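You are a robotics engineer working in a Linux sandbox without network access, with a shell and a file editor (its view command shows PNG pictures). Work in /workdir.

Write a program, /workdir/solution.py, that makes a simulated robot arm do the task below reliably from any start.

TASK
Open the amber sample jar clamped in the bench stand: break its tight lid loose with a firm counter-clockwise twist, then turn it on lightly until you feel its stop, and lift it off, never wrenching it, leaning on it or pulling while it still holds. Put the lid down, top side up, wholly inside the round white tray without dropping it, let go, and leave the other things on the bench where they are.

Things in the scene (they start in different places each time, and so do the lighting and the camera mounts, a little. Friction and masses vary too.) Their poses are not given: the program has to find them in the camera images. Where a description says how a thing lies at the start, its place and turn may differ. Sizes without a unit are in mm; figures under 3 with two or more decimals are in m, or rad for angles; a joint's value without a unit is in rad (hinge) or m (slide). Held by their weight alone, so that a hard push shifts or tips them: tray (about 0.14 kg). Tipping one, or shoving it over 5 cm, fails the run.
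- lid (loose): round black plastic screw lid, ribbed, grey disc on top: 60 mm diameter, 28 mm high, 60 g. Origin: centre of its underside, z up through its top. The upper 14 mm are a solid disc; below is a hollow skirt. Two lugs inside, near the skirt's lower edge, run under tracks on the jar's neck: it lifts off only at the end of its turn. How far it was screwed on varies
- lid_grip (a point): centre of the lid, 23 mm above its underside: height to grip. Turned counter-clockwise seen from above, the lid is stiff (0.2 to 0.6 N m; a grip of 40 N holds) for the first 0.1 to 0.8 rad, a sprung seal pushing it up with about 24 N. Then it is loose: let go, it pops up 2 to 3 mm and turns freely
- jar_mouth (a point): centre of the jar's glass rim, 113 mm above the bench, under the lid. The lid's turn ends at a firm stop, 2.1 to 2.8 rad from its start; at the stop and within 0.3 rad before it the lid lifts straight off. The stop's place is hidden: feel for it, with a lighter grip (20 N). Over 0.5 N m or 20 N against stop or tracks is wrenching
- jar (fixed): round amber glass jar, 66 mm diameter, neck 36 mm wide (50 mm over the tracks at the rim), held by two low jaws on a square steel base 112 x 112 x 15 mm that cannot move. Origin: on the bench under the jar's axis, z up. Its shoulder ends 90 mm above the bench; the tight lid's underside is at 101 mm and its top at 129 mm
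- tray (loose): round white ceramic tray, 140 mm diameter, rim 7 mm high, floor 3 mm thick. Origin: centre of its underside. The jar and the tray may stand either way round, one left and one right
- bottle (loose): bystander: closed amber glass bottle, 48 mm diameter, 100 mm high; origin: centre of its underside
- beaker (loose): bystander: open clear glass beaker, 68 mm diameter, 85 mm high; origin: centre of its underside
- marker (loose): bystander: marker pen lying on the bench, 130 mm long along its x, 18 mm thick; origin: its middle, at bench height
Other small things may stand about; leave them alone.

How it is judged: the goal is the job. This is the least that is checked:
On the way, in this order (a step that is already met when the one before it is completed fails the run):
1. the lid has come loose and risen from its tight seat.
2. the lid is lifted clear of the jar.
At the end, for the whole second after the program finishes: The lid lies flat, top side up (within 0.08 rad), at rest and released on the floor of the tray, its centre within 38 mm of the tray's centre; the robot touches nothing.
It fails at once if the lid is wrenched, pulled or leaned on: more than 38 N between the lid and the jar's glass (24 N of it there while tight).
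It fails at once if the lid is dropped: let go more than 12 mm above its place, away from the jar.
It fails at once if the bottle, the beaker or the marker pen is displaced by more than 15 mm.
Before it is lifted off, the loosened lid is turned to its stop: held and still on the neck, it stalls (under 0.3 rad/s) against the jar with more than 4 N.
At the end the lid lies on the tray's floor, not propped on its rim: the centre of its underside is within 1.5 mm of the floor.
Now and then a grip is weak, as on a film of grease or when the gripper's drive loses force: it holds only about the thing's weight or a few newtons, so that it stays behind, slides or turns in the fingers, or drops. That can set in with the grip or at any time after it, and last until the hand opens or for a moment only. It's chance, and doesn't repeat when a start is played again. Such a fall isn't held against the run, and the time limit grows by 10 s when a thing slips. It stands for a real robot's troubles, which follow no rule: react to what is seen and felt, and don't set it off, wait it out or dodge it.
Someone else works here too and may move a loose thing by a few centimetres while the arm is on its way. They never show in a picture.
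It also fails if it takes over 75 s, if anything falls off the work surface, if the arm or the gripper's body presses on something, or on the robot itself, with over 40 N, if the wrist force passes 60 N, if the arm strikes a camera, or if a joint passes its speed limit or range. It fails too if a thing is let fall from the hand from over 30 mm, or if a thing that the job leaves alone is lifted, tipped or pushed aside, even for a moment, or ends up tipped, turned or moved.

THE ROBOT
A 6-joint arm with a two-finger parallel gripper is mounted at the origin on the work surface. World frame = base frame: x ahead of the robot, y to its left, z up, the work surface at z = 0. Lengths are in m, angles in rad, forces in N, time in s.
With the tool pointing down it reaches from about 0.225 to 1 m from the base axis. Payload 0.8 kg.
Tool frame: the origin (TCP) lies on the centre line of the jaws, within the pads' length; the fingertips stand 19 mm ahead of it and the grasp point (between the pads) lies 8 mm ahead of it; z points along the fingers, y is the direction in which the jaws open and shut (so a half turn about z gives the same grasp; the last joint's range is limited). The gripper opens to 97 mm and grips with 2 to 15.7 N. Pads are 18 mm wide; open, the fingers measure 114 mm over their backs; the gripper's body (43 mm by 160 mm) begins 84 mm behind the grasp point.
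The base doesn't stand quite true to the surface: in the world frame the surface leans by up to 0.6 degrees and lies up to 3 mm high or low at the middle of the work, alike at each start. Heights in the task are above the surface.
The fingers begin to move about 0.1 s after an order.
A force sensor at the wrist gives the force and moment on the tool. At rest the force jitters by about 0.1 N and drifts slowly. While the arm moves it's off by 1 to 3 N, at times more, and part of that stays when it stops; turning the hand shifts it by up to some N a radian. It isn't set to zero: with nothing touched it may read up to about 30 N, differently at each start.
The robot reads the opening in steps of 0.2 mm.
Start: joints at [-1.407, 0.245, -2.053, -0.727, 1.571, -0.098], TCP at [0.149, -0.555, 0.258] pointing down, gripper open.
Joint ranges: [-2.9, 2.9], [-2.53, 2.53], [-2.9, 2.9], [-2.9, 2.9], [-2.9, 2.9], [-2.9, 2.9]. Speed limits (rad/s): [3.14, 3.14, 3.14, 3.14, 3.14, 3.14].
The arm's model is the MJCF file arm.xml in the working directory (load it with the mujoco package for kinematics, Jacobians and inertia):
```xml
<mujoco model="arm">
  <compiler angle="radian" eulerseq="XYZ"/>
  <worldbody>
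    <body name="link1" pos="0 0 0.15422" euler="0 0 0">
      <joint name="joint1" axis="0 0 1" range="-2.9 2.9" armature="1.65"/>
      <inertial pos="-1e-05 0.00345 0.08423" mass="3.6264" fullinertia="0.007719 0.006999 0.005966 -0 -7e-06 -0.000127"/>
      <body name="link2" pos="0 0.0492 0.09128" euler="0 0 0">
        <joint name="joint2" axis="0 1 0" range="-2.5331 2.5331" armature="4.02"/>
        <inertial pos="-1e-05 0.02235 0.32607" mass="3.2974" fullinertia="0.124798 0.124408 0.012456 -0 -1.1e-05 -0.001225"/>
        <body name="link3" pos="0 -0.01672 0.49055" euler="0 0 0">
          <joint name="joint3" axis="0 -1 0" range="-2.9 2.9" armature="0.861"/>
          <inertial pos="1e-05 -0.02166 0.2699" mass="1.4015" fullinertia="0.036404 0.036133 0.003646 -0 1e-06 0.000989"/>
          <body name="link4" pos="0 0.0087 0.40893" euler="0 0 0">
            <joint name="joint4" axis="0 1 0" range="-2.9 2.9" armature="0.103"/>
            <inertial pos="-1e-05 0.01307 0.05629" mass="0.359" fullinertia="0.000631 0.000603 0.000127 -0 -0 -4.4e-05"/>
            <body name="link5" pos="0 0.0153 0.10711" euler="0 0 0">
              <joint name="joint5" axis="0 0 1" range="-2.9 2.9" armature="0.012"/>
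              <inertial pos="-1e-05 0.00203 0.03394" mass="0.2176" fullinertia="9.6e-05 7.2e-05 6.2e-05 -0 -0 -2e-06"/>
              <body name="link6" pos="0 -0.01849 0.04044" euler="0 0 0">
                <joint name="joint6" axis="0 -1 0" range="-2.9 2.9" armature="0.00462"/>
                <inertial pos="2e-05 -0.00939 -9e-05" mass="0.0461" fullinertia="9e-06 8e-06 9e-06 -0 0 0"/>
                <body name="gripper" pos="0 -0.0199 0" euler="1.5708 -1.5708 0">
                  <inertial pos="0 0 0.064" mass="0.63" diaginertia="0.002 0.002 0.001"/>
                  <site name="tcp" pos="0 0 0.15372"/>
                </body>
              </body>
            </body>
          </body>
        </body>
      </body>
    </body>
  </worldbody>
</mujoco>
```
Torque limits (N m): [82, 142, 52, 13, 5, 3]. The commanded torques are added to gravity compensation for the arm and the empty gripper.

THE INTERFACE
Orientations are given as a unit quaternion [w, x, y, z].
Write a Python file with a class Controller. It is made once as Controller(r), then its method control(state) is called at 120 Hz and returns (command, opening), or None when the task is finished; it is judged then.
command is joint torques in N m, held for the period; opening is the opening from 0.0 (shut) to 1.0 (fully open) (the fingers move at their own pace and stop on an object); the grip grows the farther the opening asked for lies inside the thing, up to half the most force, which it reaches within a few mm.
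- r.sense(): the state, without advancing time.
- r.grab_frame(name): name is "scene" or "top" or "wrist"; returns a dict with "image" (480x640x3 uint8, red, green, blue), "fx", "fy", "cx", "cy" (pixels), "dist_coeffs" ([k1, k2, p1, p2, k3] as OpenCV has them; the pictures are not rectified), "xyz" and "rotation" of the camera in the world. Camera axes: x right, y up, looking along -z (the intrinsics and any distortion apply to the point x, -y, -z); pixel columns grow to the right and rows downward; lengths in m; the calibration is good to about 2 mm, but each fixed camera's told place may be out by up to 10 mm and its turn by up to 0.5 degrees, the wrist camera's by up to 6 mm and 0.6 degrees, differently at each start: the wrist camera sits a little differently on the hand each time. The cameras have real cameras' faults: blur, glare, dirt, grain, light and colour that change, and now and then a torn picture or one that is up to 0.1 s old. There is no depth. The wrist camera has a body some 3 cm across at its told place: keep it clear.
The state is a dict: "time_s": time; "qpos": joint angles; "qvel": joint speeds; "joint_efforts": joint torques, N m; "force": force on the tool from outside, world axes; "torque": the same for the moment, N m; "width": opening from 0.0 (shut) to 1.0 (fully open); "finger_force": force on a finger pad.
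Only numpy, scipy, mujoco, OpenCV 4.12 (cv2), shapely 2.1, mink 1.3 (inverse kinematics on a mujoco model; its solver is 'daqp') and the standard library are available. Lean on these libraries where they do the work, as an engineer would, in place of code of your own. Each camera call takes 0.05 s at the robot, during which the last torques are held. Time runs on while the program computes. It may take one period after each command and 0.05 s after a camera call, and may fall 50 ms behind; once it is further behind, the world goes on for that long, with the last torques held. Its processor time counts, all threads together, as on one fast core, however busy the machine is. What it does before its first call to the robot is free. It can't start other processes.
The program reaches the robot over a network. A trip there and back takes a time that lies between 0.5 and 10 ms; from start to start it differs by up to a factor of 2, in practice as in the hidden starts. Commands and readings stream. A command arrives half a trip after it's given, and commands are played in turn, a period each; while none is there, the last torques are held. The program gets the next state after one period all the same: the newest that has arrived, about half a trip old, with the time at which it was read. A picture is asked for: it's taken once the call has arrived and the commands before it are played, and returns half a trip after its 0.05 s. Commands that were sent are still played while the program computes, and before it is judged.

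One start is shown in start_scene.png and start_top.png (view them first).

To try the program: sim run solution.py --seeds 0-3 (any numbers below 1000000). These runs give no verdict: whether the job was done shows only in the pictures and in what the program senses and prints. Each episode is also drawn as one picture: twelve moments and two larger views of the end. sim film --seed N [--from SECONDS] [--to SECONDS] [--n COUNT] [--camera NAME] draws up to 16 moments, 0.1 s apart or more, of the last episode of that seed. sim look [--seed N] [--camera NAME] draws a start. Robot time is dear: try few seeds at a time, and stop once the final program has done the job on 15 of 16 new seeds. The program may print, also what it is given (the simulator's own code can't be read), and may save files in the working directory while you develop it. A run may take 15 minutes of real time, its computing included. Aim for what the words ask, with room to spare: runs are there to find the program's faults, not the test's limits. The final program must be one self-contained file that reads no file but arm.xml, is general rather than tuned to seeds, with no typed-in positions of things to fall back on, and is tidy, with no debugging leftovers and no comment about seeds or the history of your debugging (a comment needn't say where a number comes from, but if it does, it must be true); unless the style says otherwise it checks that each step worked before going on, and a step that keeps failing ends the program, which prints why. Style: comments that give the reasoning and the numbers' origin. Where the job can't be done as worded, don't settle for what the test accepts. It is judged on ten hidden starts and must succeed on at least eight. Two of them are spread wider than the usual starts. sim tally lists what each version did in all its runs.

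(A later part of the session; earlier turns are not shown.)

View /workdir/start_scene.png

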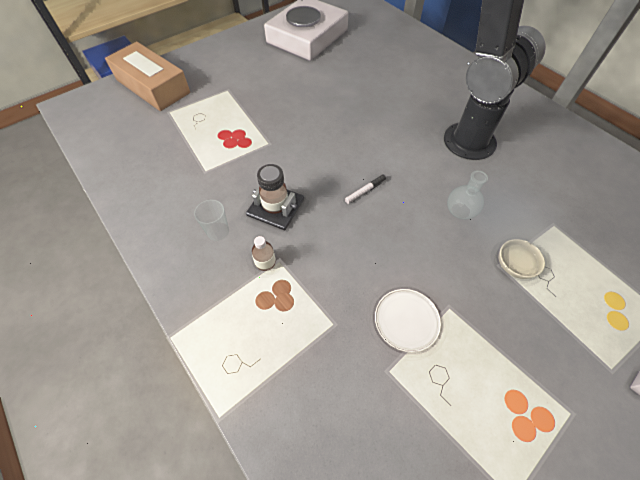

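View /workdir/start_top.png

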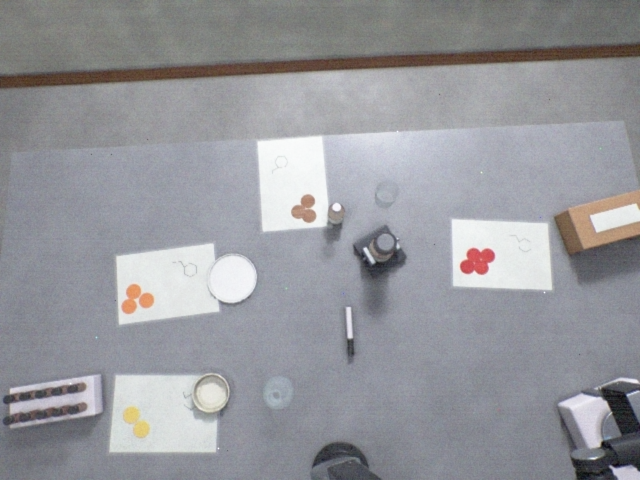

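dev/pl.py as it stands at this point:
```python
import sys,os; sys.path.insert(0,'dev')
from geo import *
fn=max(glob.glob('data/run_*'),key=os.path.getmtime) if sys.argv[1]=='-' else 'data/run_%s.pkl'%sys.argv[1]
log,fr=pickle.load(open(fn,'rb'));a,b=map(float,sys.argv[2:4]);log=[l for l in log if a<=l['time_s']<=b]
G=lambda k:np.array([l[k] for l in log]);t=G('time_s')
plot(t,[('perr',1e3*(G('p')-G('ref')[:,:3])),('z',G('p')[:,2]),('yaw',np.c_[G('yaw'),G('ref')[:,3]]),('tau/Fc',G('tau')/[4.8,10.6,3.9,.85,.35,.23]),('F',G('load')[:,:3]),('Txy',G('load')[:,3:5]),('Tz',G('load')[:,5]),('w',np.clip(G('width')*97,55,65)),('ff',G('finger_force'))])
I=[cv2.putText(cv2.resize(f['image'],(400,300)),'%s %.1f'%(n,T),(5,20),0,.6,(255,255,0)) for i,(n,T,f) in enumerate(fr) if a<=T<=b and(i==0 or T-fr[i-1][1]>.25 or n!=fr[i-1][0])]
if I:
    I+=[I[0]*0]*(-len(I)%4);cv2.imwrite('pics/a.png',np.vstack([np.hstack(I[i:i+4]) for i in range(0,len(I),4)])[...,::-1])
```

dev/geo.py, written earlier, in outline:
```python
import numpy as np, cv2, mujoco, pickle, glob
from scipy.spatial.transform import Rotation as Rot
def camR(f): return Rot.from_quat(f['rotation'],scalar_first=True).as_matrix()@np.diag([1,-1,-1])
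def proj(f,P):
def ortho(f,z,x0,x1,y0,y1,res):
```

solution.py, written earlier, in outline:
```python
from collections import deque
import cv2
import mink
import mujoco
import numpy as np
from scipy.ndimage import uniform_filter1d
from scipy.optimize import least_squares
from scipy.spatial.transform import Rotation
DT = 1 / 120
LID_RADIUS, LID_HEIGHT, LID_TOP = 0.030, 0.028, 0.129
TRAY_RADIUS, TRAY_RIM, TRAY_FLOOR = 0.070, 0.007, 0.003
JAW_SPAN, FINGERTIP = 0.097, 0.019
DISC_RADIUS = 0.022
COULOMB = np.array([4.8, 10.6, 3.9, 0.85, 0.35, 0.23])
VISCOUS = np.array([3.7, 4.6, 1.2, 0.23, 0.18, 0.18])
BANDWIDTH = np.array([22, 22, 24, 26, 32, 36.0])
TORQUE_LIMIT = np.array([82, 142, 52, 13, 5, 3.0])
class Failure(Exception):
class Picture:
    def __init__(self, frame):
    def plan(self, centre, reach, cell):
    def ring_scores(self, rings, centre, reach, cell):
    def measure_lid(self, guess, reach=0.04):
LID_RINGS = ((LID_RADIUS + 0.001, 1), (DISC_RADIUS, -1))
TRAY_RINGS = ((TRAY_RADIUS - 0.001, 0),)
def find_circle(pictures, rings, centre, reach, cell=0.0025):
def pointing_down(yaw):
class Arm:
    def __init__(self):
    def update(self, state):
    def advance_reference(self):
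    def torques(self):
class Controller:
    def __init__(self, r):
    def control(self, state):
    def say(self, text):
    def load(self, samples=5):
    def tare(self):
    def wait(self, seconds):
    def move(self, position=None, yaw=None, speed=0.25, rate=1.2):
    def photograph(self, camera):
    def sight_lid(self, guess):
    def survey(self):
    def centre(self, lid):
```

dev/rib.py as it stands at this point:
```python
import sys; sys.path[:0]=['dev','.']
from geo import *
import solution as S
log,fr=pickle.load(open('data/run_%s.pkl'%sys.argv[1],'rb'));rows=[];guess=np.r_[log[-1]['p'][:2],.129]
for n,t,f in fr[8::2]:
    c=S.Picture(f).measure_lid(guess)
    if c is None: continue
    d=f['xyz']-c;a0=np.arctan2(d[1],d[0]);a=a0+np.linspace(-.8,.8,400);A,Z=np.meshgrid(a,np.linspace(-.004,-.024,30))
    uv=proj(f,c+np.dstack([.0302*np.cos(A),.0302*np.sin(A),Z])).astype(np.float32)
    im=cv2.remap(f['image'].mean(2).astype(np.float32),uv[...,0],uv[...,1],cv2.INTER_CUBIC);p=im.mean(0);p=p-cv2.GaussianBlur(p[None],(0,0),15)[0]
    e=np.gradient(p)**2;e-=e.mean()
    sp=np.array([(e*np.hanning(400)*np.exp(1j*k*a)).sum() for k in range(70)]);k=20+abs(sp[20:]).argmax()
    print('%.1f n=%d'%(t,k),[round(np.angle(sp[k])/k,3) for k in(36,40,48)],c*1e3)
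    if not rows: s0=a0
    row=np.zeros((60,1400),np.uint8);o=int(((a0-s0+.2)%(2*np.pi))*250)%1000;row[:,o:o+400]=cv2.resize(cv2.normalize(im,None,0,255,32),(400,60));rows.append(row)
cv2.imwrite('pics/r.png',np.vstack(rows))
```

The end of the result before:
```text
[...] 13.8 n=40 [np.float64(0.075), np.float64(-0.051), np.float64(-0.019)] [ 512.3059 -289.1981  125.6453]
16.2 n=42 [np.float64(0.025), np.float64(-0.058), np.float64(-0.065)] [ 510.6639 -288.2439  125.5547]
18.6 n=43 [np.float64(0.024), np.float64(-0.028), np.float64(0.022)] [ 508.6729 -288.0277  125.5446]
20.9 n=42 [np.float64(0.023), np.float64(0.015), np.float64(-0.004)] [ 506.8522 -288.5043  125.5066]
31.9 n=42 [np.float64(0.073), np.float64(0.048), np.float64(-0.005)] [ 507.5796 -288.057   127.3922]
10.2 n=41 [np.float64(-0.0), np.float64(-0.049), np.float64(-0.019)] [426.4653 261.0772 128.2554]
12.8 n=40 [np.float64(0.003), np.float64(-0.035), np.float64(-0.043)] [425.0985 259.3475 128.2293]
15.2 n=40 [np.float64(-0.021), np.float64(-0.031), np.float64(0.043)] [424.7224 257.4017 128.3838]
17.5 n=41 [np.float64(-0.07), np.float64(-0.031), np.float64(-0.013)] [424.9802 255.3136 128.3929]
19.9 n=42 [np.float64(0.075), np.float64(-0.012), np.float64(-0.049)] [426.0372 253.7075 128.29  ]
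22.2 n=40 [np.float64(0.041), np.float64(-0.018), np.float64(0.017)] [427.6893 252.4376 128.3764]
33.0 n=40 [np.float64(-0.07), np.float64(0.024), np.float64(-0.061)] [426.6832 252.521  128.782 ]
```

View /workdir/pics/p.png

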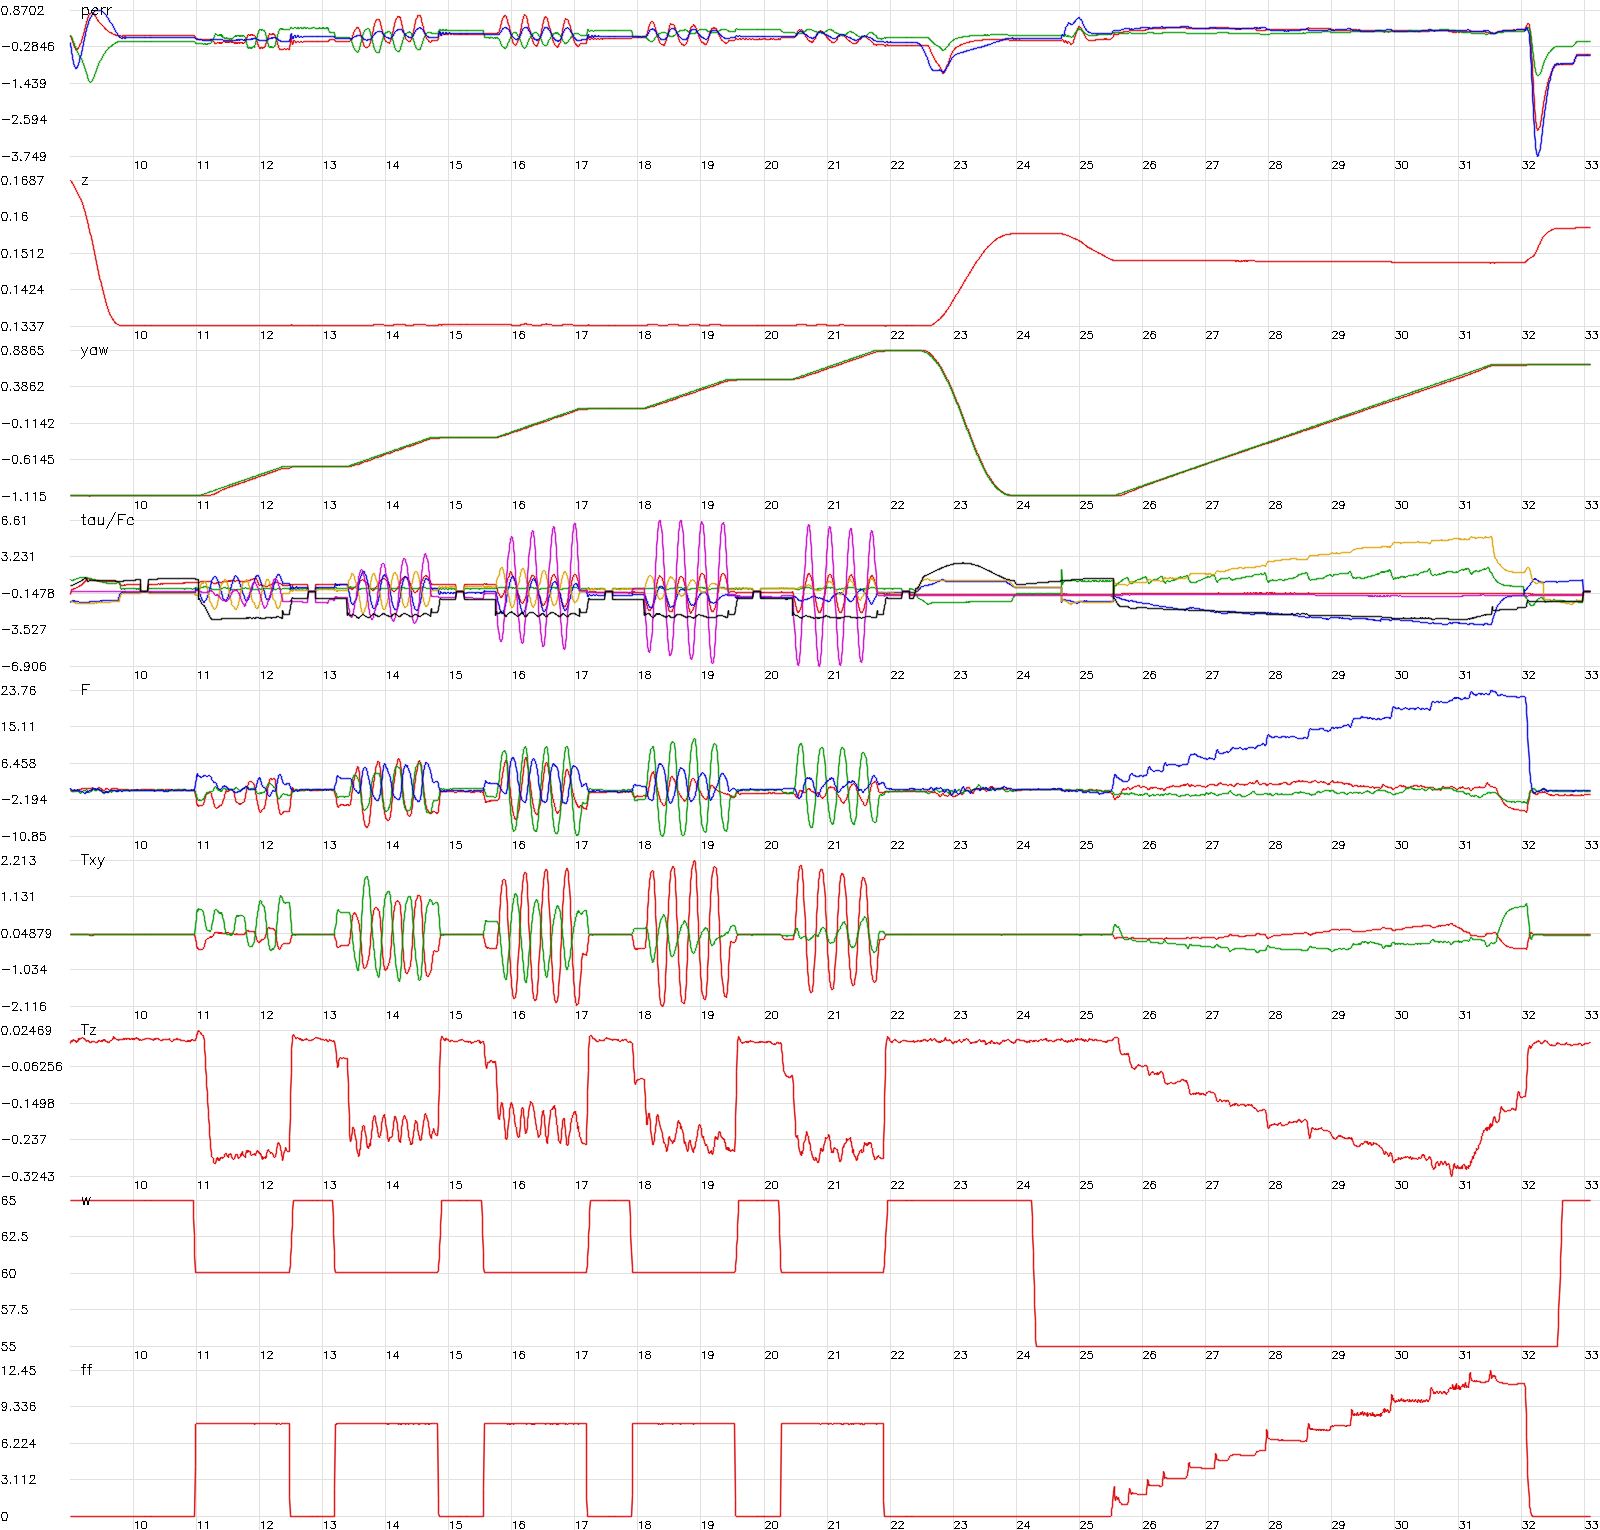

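```bash
cd /workdir; cat > dev/ex6.py <<'E'
def job(s):
    arm=s.arm
    lid,tray=yield from s.survey(); lid=yield from s.centre(lid); print(lid)
    yield from s.move(lid+[0,0,.004],speed=.04); c=arm.goal[:3].copy()
    a=yield from s.sight_lid(lid)
    yield from s.tare(); s.opening=0.; yield from s.wait(.5)
    for seg in range(17):
        T=[]
        for i in range(80):
            y=pointing_down(arm.goal[3])[:,1];u=np.sin(2*np.pi*3*(i+1)*DT)
            arm.goal[3]+=.3*DT; arm.push=y*12*u; arm.goal[:3]=c+y*.0008*u; yield
            L=s.load(2);T.append(np.r_[L[:3]@arm.axes,L[5],(arm.position-c)@y*1e3,arm.state['width']*97])
        arm.push=np.zeros(3);T=np.array(T); yield from s.wait(.1)
        for k in(0,1): yield from s.photograph('wrist')
        print(seg,'T',-T[20:,3].mean().round(3),'min',T.min(0).round(1),'max',T.max(0).round(1))
        if -T[20:,3].mean()<.13:
            s.opening=.8; yield from s.wait(.2)
            b=yield from s.sight_lid(lid); print('rise',(b-a)[2]*1e3)
            s.opening=0; yield from s.wait(.5)
            if (b-a)[2]>.0015: break
    else: return
    y=arm.axes[:,1]
    for sg in(1,-1):
        while -sg*s.load()[:3]@y<4 and abs((arm.goal[:3]-c)@y)<.005: arm.goal[:3]+=sg*y*.003*DT; yield
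        print('play',(arm.position-c)@y*1e3)
Controller.job=job
E
sed -i 's/\[round(np.angle(sp\[k\])\/k,3) for k in(36,40,48)\]/"%.3f"%(np.angle(sp[40])\/40)/' dev/rib.py
cat solution.py dev/log.py dev/ex6.py > dev/t.py; sim run dev/t.py --seeds 1-3; python dev/pl.py 363610 9 99;python dev/rib.py 348656; python dev/rib.py 376174; python dev/rib.py 363610
```

View /workdir/pics/p.png

```text
seed 1: ran (27.18 s, 0.17 s of it while the program computed)
  peaks (forces smoothed over 0.04 s; joint_speed as a share of its limit): {'wrist_N': 15.73, 'joint_speed': 0.6}
  printed:
      0.1 s  [ 0.5    -0.2725  0.129 ] 0.805667519569397 [0.58  0.285 0.007] 0.917136549949646
      7.5 s  [ 0.5043 -0.2942  0.1239] [ 0.5044 -0.294   0.1244] [ 0.514  -0.2923  0.1252] [-0.003  -0.0038  0.    ]
    [ 0.5091 -0.2927  0.1248]
    0 T 0.165 min [ -5.7 -11.5  -6.1  -0.3  -0.2  60. ] max [ 2.9 15.2  0.9  0.   0.5 60.2]
    1 T 0.179 min [ -5.6 -13.8  -6.4  -0.3  -0.5  60. ] max [ 3.7 15.3  2.7 -0.1  0.2 60.2]
    2 T 0.18 min [ -4.2 -16.4  -7.8  -0.2  -0.6  60. ] max [ 6.1 13.6  4.7 -0.1 -0.1 60.4]
    3 T 0.189 min [ -4.2 -16.1  -8.   -0.2  -0.6  60. ] max [ 6.8 11.5  4.9 -0.1 -0.  60.4]
    4 T 0.201 min [ -4.  -16.6  -7.4  -0.2  -0.4  60. ] max [ 8.1 10.9  6.2 -0.2  0.1 60.4]
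    5 T 0.218 min [ -4.7 -16.1  -6.2  -0.3  -0.3  60. ] max [ 8.4 11.8  6.7 -0.2  0.2 60.2]
    6 T 0.233 min [ -5.7 -14.5  -4.8  -0.3  -0.3  60. ] max [ 7.9 11.   6.4 -0.2  0.2 60. ]
    7 T 0.25 min [ -5.6 -12.5  -5.3  -0.3  -0.3  60. ] max [ 7.3  9.8  4.9 -0.2  0.2 60. ]
    8 T 0.232 min [ -5.8 -11.4  -5.4  -0.3  -0.3  60. ] max [ 6.3  9.1  4.  -0.2  0.2 60. ]
    9 T 0.222 min [ -4.5 -11.2  -6.   -0.3  -0.3  60. ] max [ 5.6  8.8  4.7 -0.2  0.1 60. ]
    10 T 0.222 min [ -4.4 -10.6  -5.9  -0.3  -0.2  60. ] max [ 5.3  9.8  4.7 -0.2  0.2 60. ]
    11 T 0.216 min [ -4.  -11.3  -6.2  -0.3  -0.2  60. ] max [ 4.9  8.6  4.8 -0.2  0.2 60. ]
    12 T 0.202 min [ -4.3 -11.5  -6.4  -0.3  -0.1  60. ] max [ 6.   9.3  5.  -0.1  0.3 60. ]
    13 T 0.201 min [ -3.7 -11.7  -6.2  -0.3  -0.   60. ] max [ 6.  10.8  3.3 -0.1  0.4 60. ]
    14 T 0.187 min [ -3.3 -11.7  -4.3  -0.2   0.   60. ] max [ 4.9 12.   2.  -0.1  0.4 60. ]
    15 T 0.166 min [ -3.4 -11.3  -4.6  -0.3   0.1  60. ] max [ 3.9 12.9 -0.4 -0.1  0.5 60. ]
    16 T 0.175 min [ -5.3 -11.5  -5.8  -0.3   0.1  60. ] max [ 4.  15.5  0.6 -0.1  0.5 60. ]
    /workdir/data/run_348656.pkl
seed 2: ran (28.44 s, 0.13 s of it while the program computed)
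  peaks (forces smoothed over 0.04 s; joint_speed as a share of its limit): {'wrist_N': 16.51, 'joint_speed': 0.6}
  printed:
      0.1 s  [0.4375 0.26   0.129 ] 0.7269982099533081 [ 0.6225 -0.1275  0.007 ] 0.9451453685760498
      8.9 s  [0.4339 0.2537 0.1275] [0.4339 0.2536 0.1278] [0.4263 0.2611 0.1278] [-0.0052  0.0014  0.    ]
    [0.4298 0.257  0.1278]
    0 T 0.174 min [ -5.7 -13.1  -6.   -0.3  -0.1  60. ] max [ 2.5 15.   2.3  0.   0.4 60.2]
    1 T 0.19 min [ -6.8 -13.1  -6.9  -0.3  -0.1  60. ] max [ 3.4 15.1  2.9 -0.1  0.3 60.2]
    2 T 0.185 min [ -6.7 -14.1  -8.4  -0.2  -0.2  60. ] max [ 3.9 15.8  3.  -0.1  0.3 60.2]
    3 T 0.195 min [ -7.2 -13.7  -8.   -0.2  -0.3  60. ] max [ 5.1 15.6  4.8 -0.1  0.4 60.2]
    4 T 0.199 min [ -6.2 -14.2  -7.9  -0.2  -0.4  60. ] max [ 5.6 13.1  4.8 -0.1  0.1 60.2]
    5 T 0.21 min [ -5.9 -14.8  -6.8  -0.3  -0.3  60. ] max [ 6.1 11.8  5.  -0.2  0.1 60.2]
    6 T 0.223 min [ -5.5 -13.   -6.6  -0.3  -0.3  60. ] max [ 6.1 11.3  4.9 -0.2  0.3 60. ]
    7 T 0.243 min [ -6.6 -12.2  -5.8  -0.3  -0.2  60. ] max [ 7.2 10.4  4.6 -0.2  0.2 60. ]
    8 T 0.256 min [ -6.  -11.8  -6.3  -0.3  -0.3  60. ] max [ 6.8  9.4  4.9 -0.2  0.2 60. ]
    9 T 0.237 min [ -5.5 -11.   -6.3  -0.3  -0.3  60. ] max [ 5.4  9.2  6.1 -0.2  0.1 60. ]
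    10 T 0.231 min [ -4.7 -11.4  -6.7  -0.3  -0.3  60. ] max [ 5.4  8.7  6.4 -0.2  0.1 60. ]
    11 T 0.232 min [ -4.7 -11.5  -7.2  -0.3  -0.3  60. ] max [ 5.5  9.7  6.  -0.2  0.1 60. ]
    12 T 0.229 min [ -4.7 -11.6  -6.1  -0.3  -0.3  60. ] max [ 5.7 10.1  5.1 -0.2  0.1 60. ]
    13 T 0.223 min [ -3.8 -11.9  -5.2  -0.3  -0.3  60. ] max [ 5.7 11.   4.4 -0.1  0.1 60. ]
    14 T 0.199 min [ -3.1 -12.8  -4.5  -0.3  -0.3  60. ] max [ 4.4 11.5  2.7 -0.1  0.  60. ]
    15 T 0.189 min [ -1.8 -13.9  -4.8  -0.3  -0.2  60. ] max [ 5.1 10.3 -0.5 -0.1  0.1 60. ]
    16 T 0.176 min [ -2.7 -15.9  -5.1  -0.3  -0.3  60. ] max [ 5.7 12.2  2.4 -0.1  0.1 60. ]
    /workdir/data/run_363610.pkl
seed 3: ran (26.9 s, 0.12 s of it while the program computed)
  peaks (forces smoothed over 0.04 s; joint_speed as a share of its limit): {'wrist_N': 17.52, 'joint_speed': 0.6}
  printed:
      0.1 s  [ 0.4575 -0.3025  0.129 ] 0.706926167011261 [0.59  0.08  0.007] 0.8123987913131714
      7.4 s  [ 0.4577 -0.2971  0.1282] [ 0.458  -0.2971  0.1281] [ 0.4575 -0.2974  0.1282] [0.0002 0.0001 0.    ]
    [ 0.4578 -0.2973  0.1281]
    0 T 0.179 min [ -5.7 -11.9  -8.7  -0.3  -0.1  60. ] max [ 2.1 15.5  1.5 -0.   0.4 60.2]
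    1 T 0.2 min [ -8.1 -11.1  -8.1  -0.3  -0.1  60. ] max [ 2.  16.3  1.2 -0.1  0.4 60.4]
    2 T 0.2 min [ -7.  -13.6  -8.5  -0.3  -0.2  60. ] max [ 3.2 15.9  4.7 -0.1  0.4 60.5]
    3 T 0.211 min [ -7.4 -14.1  -8.8  -0.3  -0.2  60. ] max [ 5.  15.9  6.5 -0.1  0.5 60.5]
    4 T 0.226 min [ -7.4 -14.9  -7.4  -0.3  -0.   60. ] max [ 7.  15.1  6.9 -0.2  0.5 60.2]
    5 T 0.238 min [ -7.4 -13.9  -7.   -0.3  -0.   60. ] max [ 7.3 14.9  6.7 -0.2  0.5 60. ]
    6 T 0.248 min [ -7.9 -12.4  -6.3  -0.3  -0.1  60. ] max [ 6.3 13.1  5.6 -0.2  0.4 60. ]
    7 T 0.272 min [ -8.2 -11.1  -6.   -0.3  -0.1  60. ] max [ 6.3 12.7  5.2 -0.2  0.4 60. ]
    8 T 0.269 min [ -7.7 -10.2  -5.7  -0.3  -0.1  60. ] max [ 5.5 11.2  4.5 -0.2  0.3 60. ]
    9 T 0.253 min [-6.1 -9.3 -6.7 -0.3 -0.1 60. ] max [ 4.8  9.8  5.1 -0.2  0.3 60. ]
    10 T 0.244 min [-6.1 -9.3 -7.2 -0.3 -0.2 60. ] max [ 3.9 10.1  5.1 -0.2  0.3 60. ]
    11 T 0.237 min [-5.6 -9.9 -7.6 -0.3 -0.2 60. ] max [ 4.  10.   5.1 -0.2  0.3 60. ]
    12 T 0.232 min [ -4.6 -10.9  -7.   -0.3  -0.2  60. ] max [ 5.2  9.8  2.8 -0.2  0.2 60. ]
    13 T 0.219 min [ -3.4 -11.3  -7.7  -0.3  -0.2  60. ] max [ 4.5  9.9  2.6 -0.2  0.2 60. ]
    14 T 0.19 min [ -2.6 -12.2  -6.5  -0.3  -0.3  60. ] max [ 4.2 11.8  0.1 -0.1  0.1 60. ]
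    15 T 0.187 min [ -2.6 -12.8  -6.3  -0.3  -0.3  60. ] max [ 4.5 10.7 -1.9 -0.1  0.1 60. ]
    16 T 0.192 min [ -2.  -15.   -7.8  -0.3  -0.3  60. ] max [ 6.6 11.  -1.1 -0.1  0.  60. ]
    /workdir/data/run_376174.pkl
seed 1 drawn, picture: /workdir/pics/film_21_1.png
seed 2 drawn, picture: /workdir/pics/film_21_2.png
seed 3 drawn, picture: /workdir/pics/film_21_3.png
3 run
8.9 n=43 -0.068 [ 513.7641 -292.3499  125.5299]
10.6 n=43 -0.056 [ 513.7977 -291.731   125.5952]
11.6 n=41 -0.025 [ 513.856  -291.1176  125.6102]
12.5 n=40 -0.012 [ 513.4055 -290.2775  125.6274]
13.4 n=40 -0.008 [ 512.6913 -289.5076  125.5618]
14.4 n=41 -0.005 [ 511.798  -288.9397  125.6068]
15.3 n=42 0.020 [ 510.8575 -288.5562  125.5681]
16.3 n=42 0.046 [ 510.0192 -288.2979  125.548 ]
17.2 n=43 -0.068 [ 509.0895 -288.2637  125.5912]
18.1 n=43 -0.053 [ 508.1989 -288.3451  125.5287]
19.1 n=42 -0.053 [ 507.3197 -288.6639  125.5477]
20.0 n=42 -0.057 [ 506.4734 -289.1618  125.4729]
20.9 n=40 -0.061 [ 505.7729 -289.8231  125.3864]
21.9 n=39 -0.059 [ 505.184  -290.679   125.2183]
22.8 n=39 -0.059 [ 504.8123 -291.681   125.0969]
23.8 n=39 -0.053 [ 504.6901 -292.6842  125.0388]
24.7 n=40 -0.043 [ 504.6878 -293.7273  124.8939]
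25.6 n=40 -0.037 [ 504.903  -294.7333  124.7697]
8.7 n=42 -0.009 [ 457.3188 -297.4083  128.2981]
10.4 n=42 -0.005 [ 457.3603 -297.5934  128.2134]
11.4 n=41 0.002 [ 457.4031 -297.7408  128.3526]
12.3 n=41 0.009 [ 457.47   -297.6988  128.233 ]
13.2 n=42 0.009 [ 457.5297 -297.7735  128.2968]
14.2 n=42 0.002 [ 457.705  -297.9042  128.5106]
15.1 n=42 0.009 [ 457.8632 -297.9036  128.581 ]
16.1 n=41 0.006 [ 457.9947 -297.8418  128.559 ]
17.0 n=42 0.017 [ 458.1058 -297.7748  128.5235]
17.9 n=42 0.023 [ 458.1482 -297.6762  128.4176]
18.9 n=41 0.003 [ 458.2212 -297.59    128.3734]
19.8 n=41 -0.004 [ 458.1856 -297.4982  128.1895]
20.7 n=41 0.003 [ 458.1847 -297.4336  128.1047]
21.7 n=42 0.006 [ 458.1812 -297.399   127.9704]
22.6 n=42 -0.002 [ 458.1915 -297.3724  127.8765]
23.5 n=43 0.001 [ 458.2131 -297.297   127.8698]
24.5 n=40 0.006 [ 458.2198 -297.1708  127.9938]
25.4 n=41 0.012 [ 458.1686 -297.0594  128.0532]
10.2 n=41 -0.049 [426.4629 261.0911 128.2571]
11.9 n=40 -0.045 [425.8859 260.3529 128.3287]
12.9 n=40 -0.031 [425.2126 259.4635 128.2266]
13.8 n=41 -0.030 [424.7842 258.3943 128.2382]
14.8 n=41 -0.005 [424.7792 257.6384 128.2855]
15.7 n=41 0.024 [424.8045 256.5804 128.3483]
16.6 n=41 0.066 [424.9835 255.5936 128.3067]
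17.6 n=41 -0.062 [425.3111 254.4755 128.2696]
18.5 n=41 -0.035 [425.816  253.5893 128.2803]
19.4 n=41 -0.033 [426.5666 252.8823 128.3214]
20.4 n=39 -0.038 [427.4375 252.2812 128.3116]
21.3 n=38 -0.033 [428.4116 251.9054 128.3141]
22.2 n=41 -0.033 [429.4439 251.7023 128.2324]
23.2 n=41 -0.039 [430.512  251.7161 128.2005]
24.1 n=41 -0.034 [431.5476 251.9768 128.203 ]
25.1 n=41 -0.037 [432.5    252.4683 128.2679]
26.0 n=40 -0.029 [433.4333 252.9949 128.0811]
26.9 n=40 -0.028 [434.2117 253.6928 127.9904]
```

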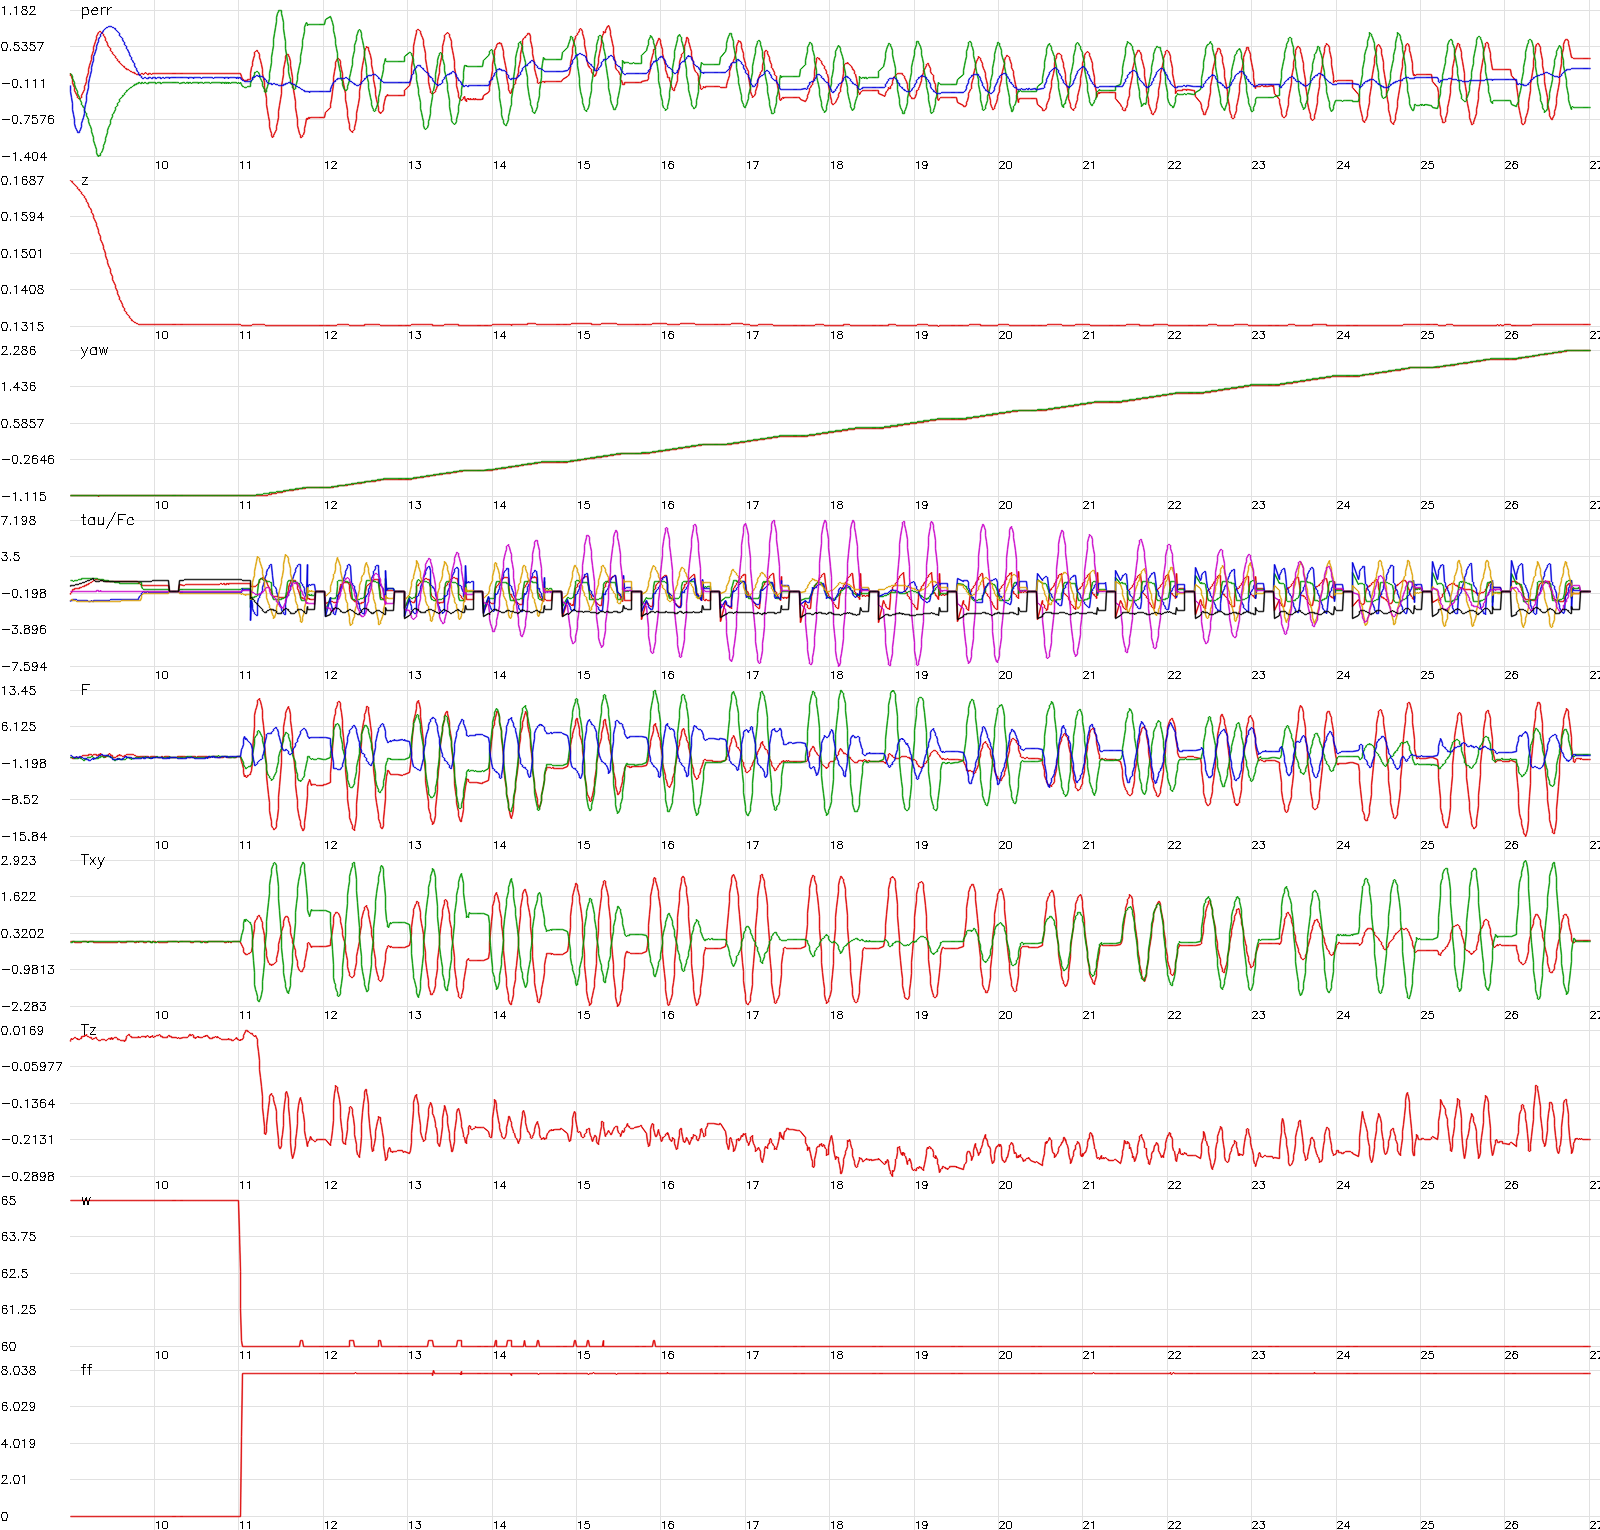

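```bash
cd /workdir; cat > dev/cyc.py <<'E'
import sys,os; sys.path[:0]=['dev','.']
from geo import *
from solution import pointing_down
log,fr=pickle.load(open('data/run_%s.pkl'%sys.argv[1],'rb'));a,b=map(float,sys.argv[2:4]);log=[l for l in log if a<=l['time_s']<=b]
G=lambda k:np.array([l[k] for l in log]);t=G('time_s');R=np.array([pointing_down(y) for y in G('yaw')]);tl=lambda v:np.einsum('ni,nij->nj',v,R)
F=tl(G('load')[:,:3]);T=tl(G('load')[:,3:]);q=G('qpos')
plot(t,[('p tool',1e3*tl(G('p')-G('ref')[:,:3].mean(0))),('q',1e3*(q-q.mean(0))[:,:5]),('v6',G('qvel')[:,5]),('F tool',F),('M at lid',(T-np.cross([0,0,.165],F))[:,:2]),('Tz',T[:,2]),('w',np.clip(G('width')*97,59,63))],H=210)
E
python dev/cyc.py 363610 14.9 19.5
```

View /workdir/pics/p.png

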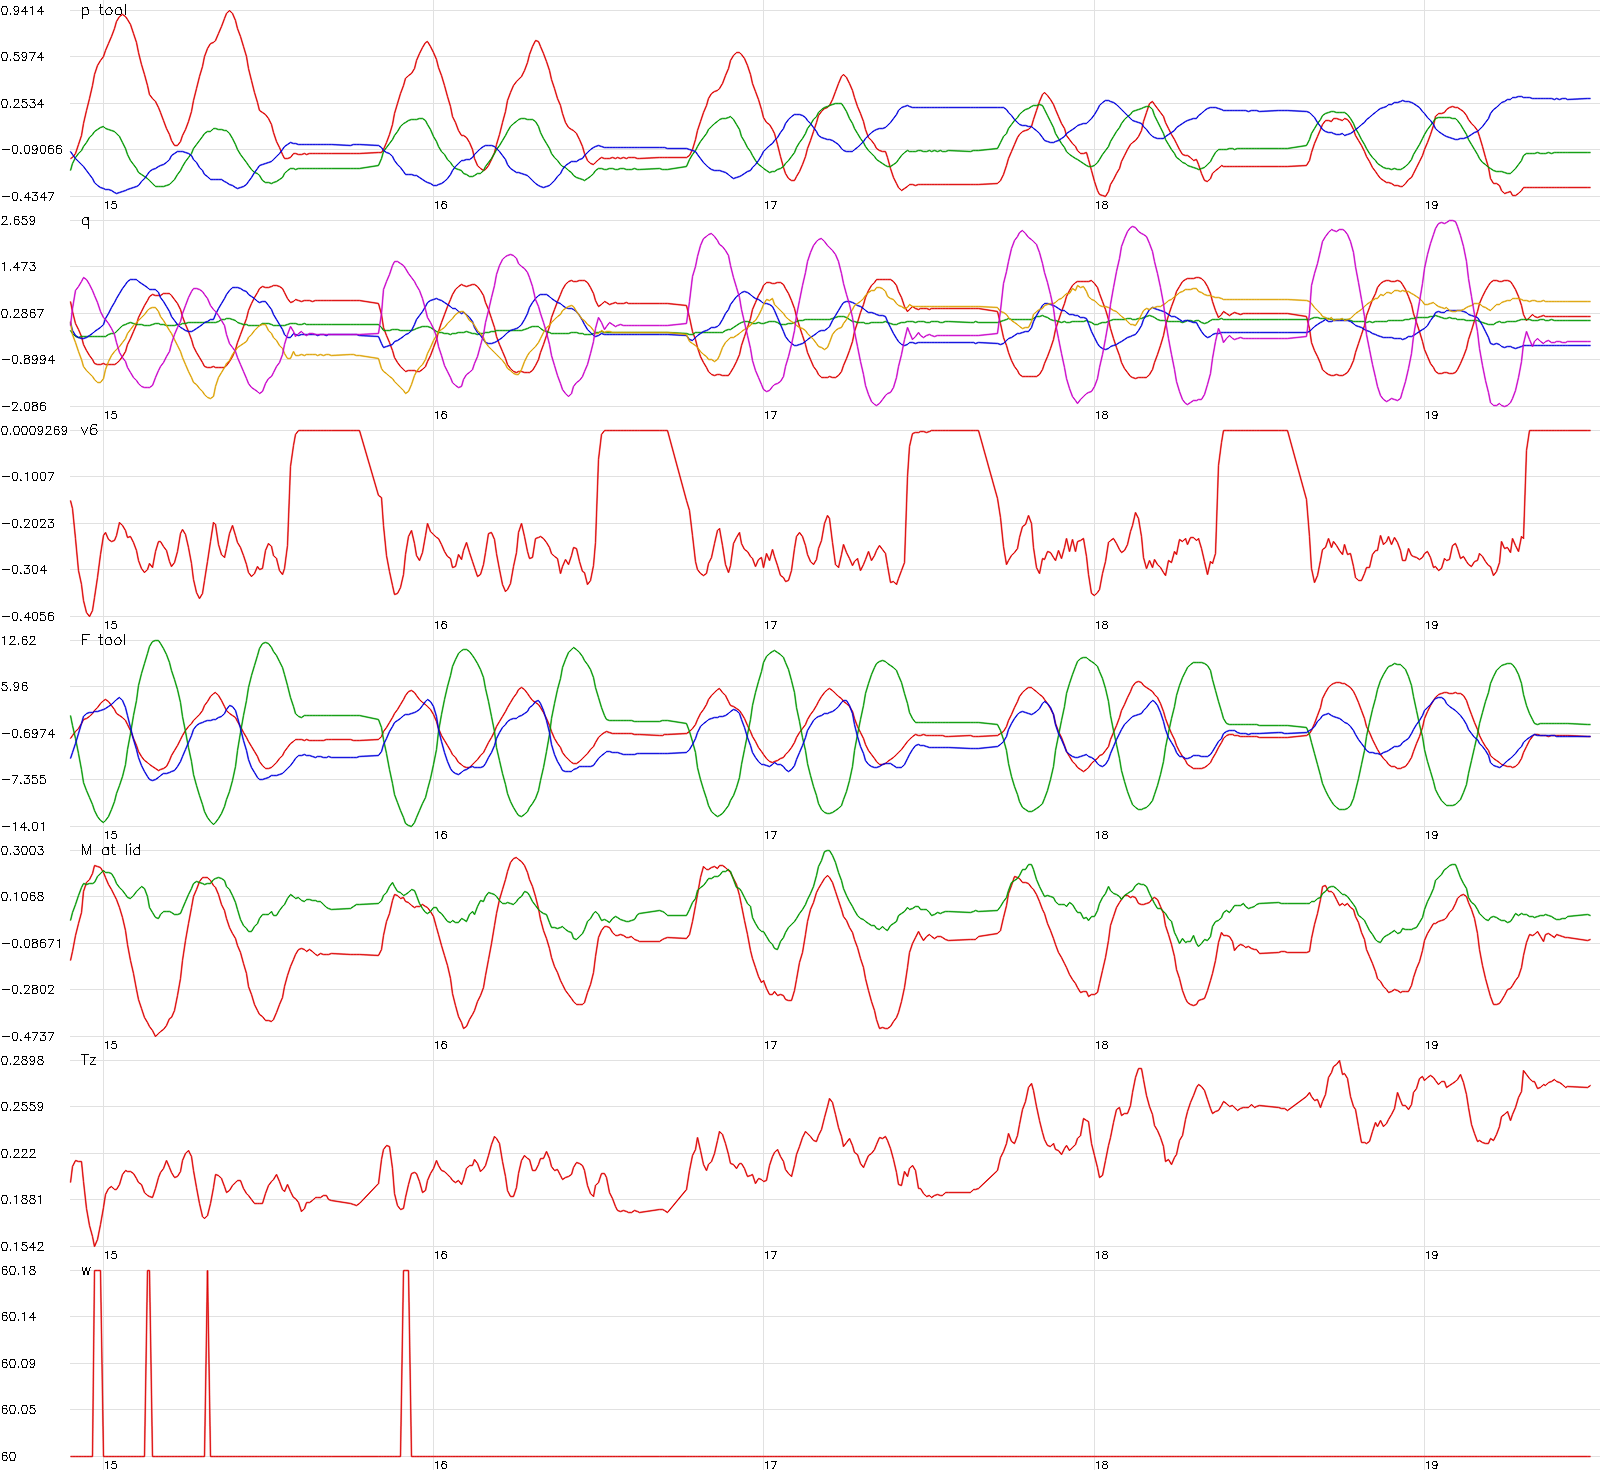

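```bash
cd /workdir; cat > dev/ex7.py <<'E'
def job(s):
    arm=s.arm
    lid,tray=yield from s.survey(); lid=yield from s.centre(lid); print(lid)
    yield from s.move(lid+[0,0,.004],speed=.04); c=arm.goal[:3].copy()
    a=yield from s.sight_lid(lid)
    for sweep in range(2):
        yield from s.tare(); s.opening=0.55; yield from s.wait(.5)
        side=1;F=0;off=0;T=[];n=0
        while arm.goal[3]<s.last_yaw:
            x,y,_=pointing_down(arm.goal[3]).T
            if side*(arm.position-c)@y>.0006: side=-side;n+=1
            F=np.clip(F+side*DT*(400 if side*F<10 else 80),-21,21)
            off+=np.clip((side*.0008-off)*.25,-.012*DT,.012*DT)
            arm.goal[3]+=.55*DT; arm.push=(y-.5*x)*F; arm.goal[:3]=c+y*off; yield
            T.append(-s.load(1)[5])
            if len(T)>60 and np.mean(T[-30:])<.1: break
        arm.push=np.zeros(3); s.opening=.8; yield from s.wait(.3); yield from s.move(c,s.first_yaw,rate=1.3)
        b=yield from s.sight_lid(lid); print('t',len(T)*DT,'strokes',n,'T',np.mean(T),'rise',(b-a)*1e3)
        if (b-a)[2]>.0015: break
    else: return
    s.opening=0; yield from s.wait(.5)
    for y in(arm.axes[:,1],arm.axes[:,0]):
      for sg in(1,-1):
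        while -sg*s.load()[:3]@y<3 and abs((arm.goal[:3]-c)@y)<.005: arm.goal[:3]+=sg*y*.004*DT; yield
        print('play',(arm.position-c)@y*1e3)
      yield from s.move(c)
Controller.job=job
E
cat solution.py dev/log.py dev/ex7.py > dev/t.py; sim run dev/t.py --seeds 1-3; python dev/cyc.py 376174 9.5 16
```

View /workdir/pics/p.png

```text
seed 1: ran (18.29 s, 0.12 s of it while the program computed)
  peaks (forces smoothed over 0.04 s; joint_speed as a share of its limit): {'wrist_N': 18.21, 'joint_speed': 0.79}
  printed:
      0.1 s  [ 0.5    -0.2725  0.129 ] 0.805667519569397 [0.58  0.285 0.007] 0.917136549949646
      7.5 s  [ 0.5043 -0.2942  0.1239] [ 0.5044 -0.294   0.1244] [ 0.514  -0.2923  0.1252] [-0.003  -0.0038  0.    ]
    [ 0.5091 -0.2927  0.1248]
    t 1.6833333333333333 strokes 9 T 0.2087610111340593 rise [-0.557  -0.2772  2.0428]
    play 1.0916145190766657
    play 0.34116923692217543
    play 0.7495004062922715
    play 0.3978207970479241
    /workdir/data/run_348656.pkl
seed 2: ran (19.49 s, 0.11 s of it while the program computed)
  peaks (forces smoothed over 0.04 s; joint_speed as a share of its limit): {'wrist_N': 18.3, 'joint_speed': 0.78}
  printed:
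      0.1 s  [0.4375 0.26   0.129 ] 0.7269982099533081 [ 0.6225 -0.1275  0.007 ] 0.9451453685760498
      8.9 s  [0.4339 0.2537 0.1275] [0.4339 0.2536 0.1278] [0.4263 0.2611 0.1278] [-0.0052  0.0014  0.    ]
    [0.4298 0.257  0.1278]
    t 1.675 strokes 9 T 0.24150353530241786 rise [ 0.5091 -0.3883  2.101 ]
    play 1.2371737263688192
    play -0.5580535923140438
    play 0.6695675432228358
    play -1.556636227791253
    /workdir/data/run_363610.pkl
seed 3: ran (16.47 s, 0.1 s of it while the program computed)
  peaks (forces smoothed over 0.04 s; joint_speed as a share of its limit): {'wrist_N': 18.52, 'joint_speed': 0.83}
  printed:
      0.1 s  [ 0.4575 -0.3025  0.129 ] 0.706926167011261 [0.59  0.08  0.007] 0.8123987913131714
      7.4 s  [ 0.4577 -0.2971  0.1282] [ 0.458  -0.2971  0.1281] [ 0.4575 -0.2974  0.1282] [0.0002 0.0001 0.    ]
    [ 0.4578 -0.2973  0.1281]
    t 0.9 strokes 5 T 0.21138934224478045 rise [-0.1215  0.0104  1.9995]
    play 1.2923464799616835
    play 0.925996774012596
    play 0.533422394093707
    play -0.8630392004017273
    /workdir/data/run_376174.pkl
seed 1 drawn, picture: /workdir/pics/film_24_1.png
seed 2 drawn, picture: /workdir/pics/film_24_2.png
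seed 3 drawn, picture: /workdir/pics/film_24_3.png
3 run
```

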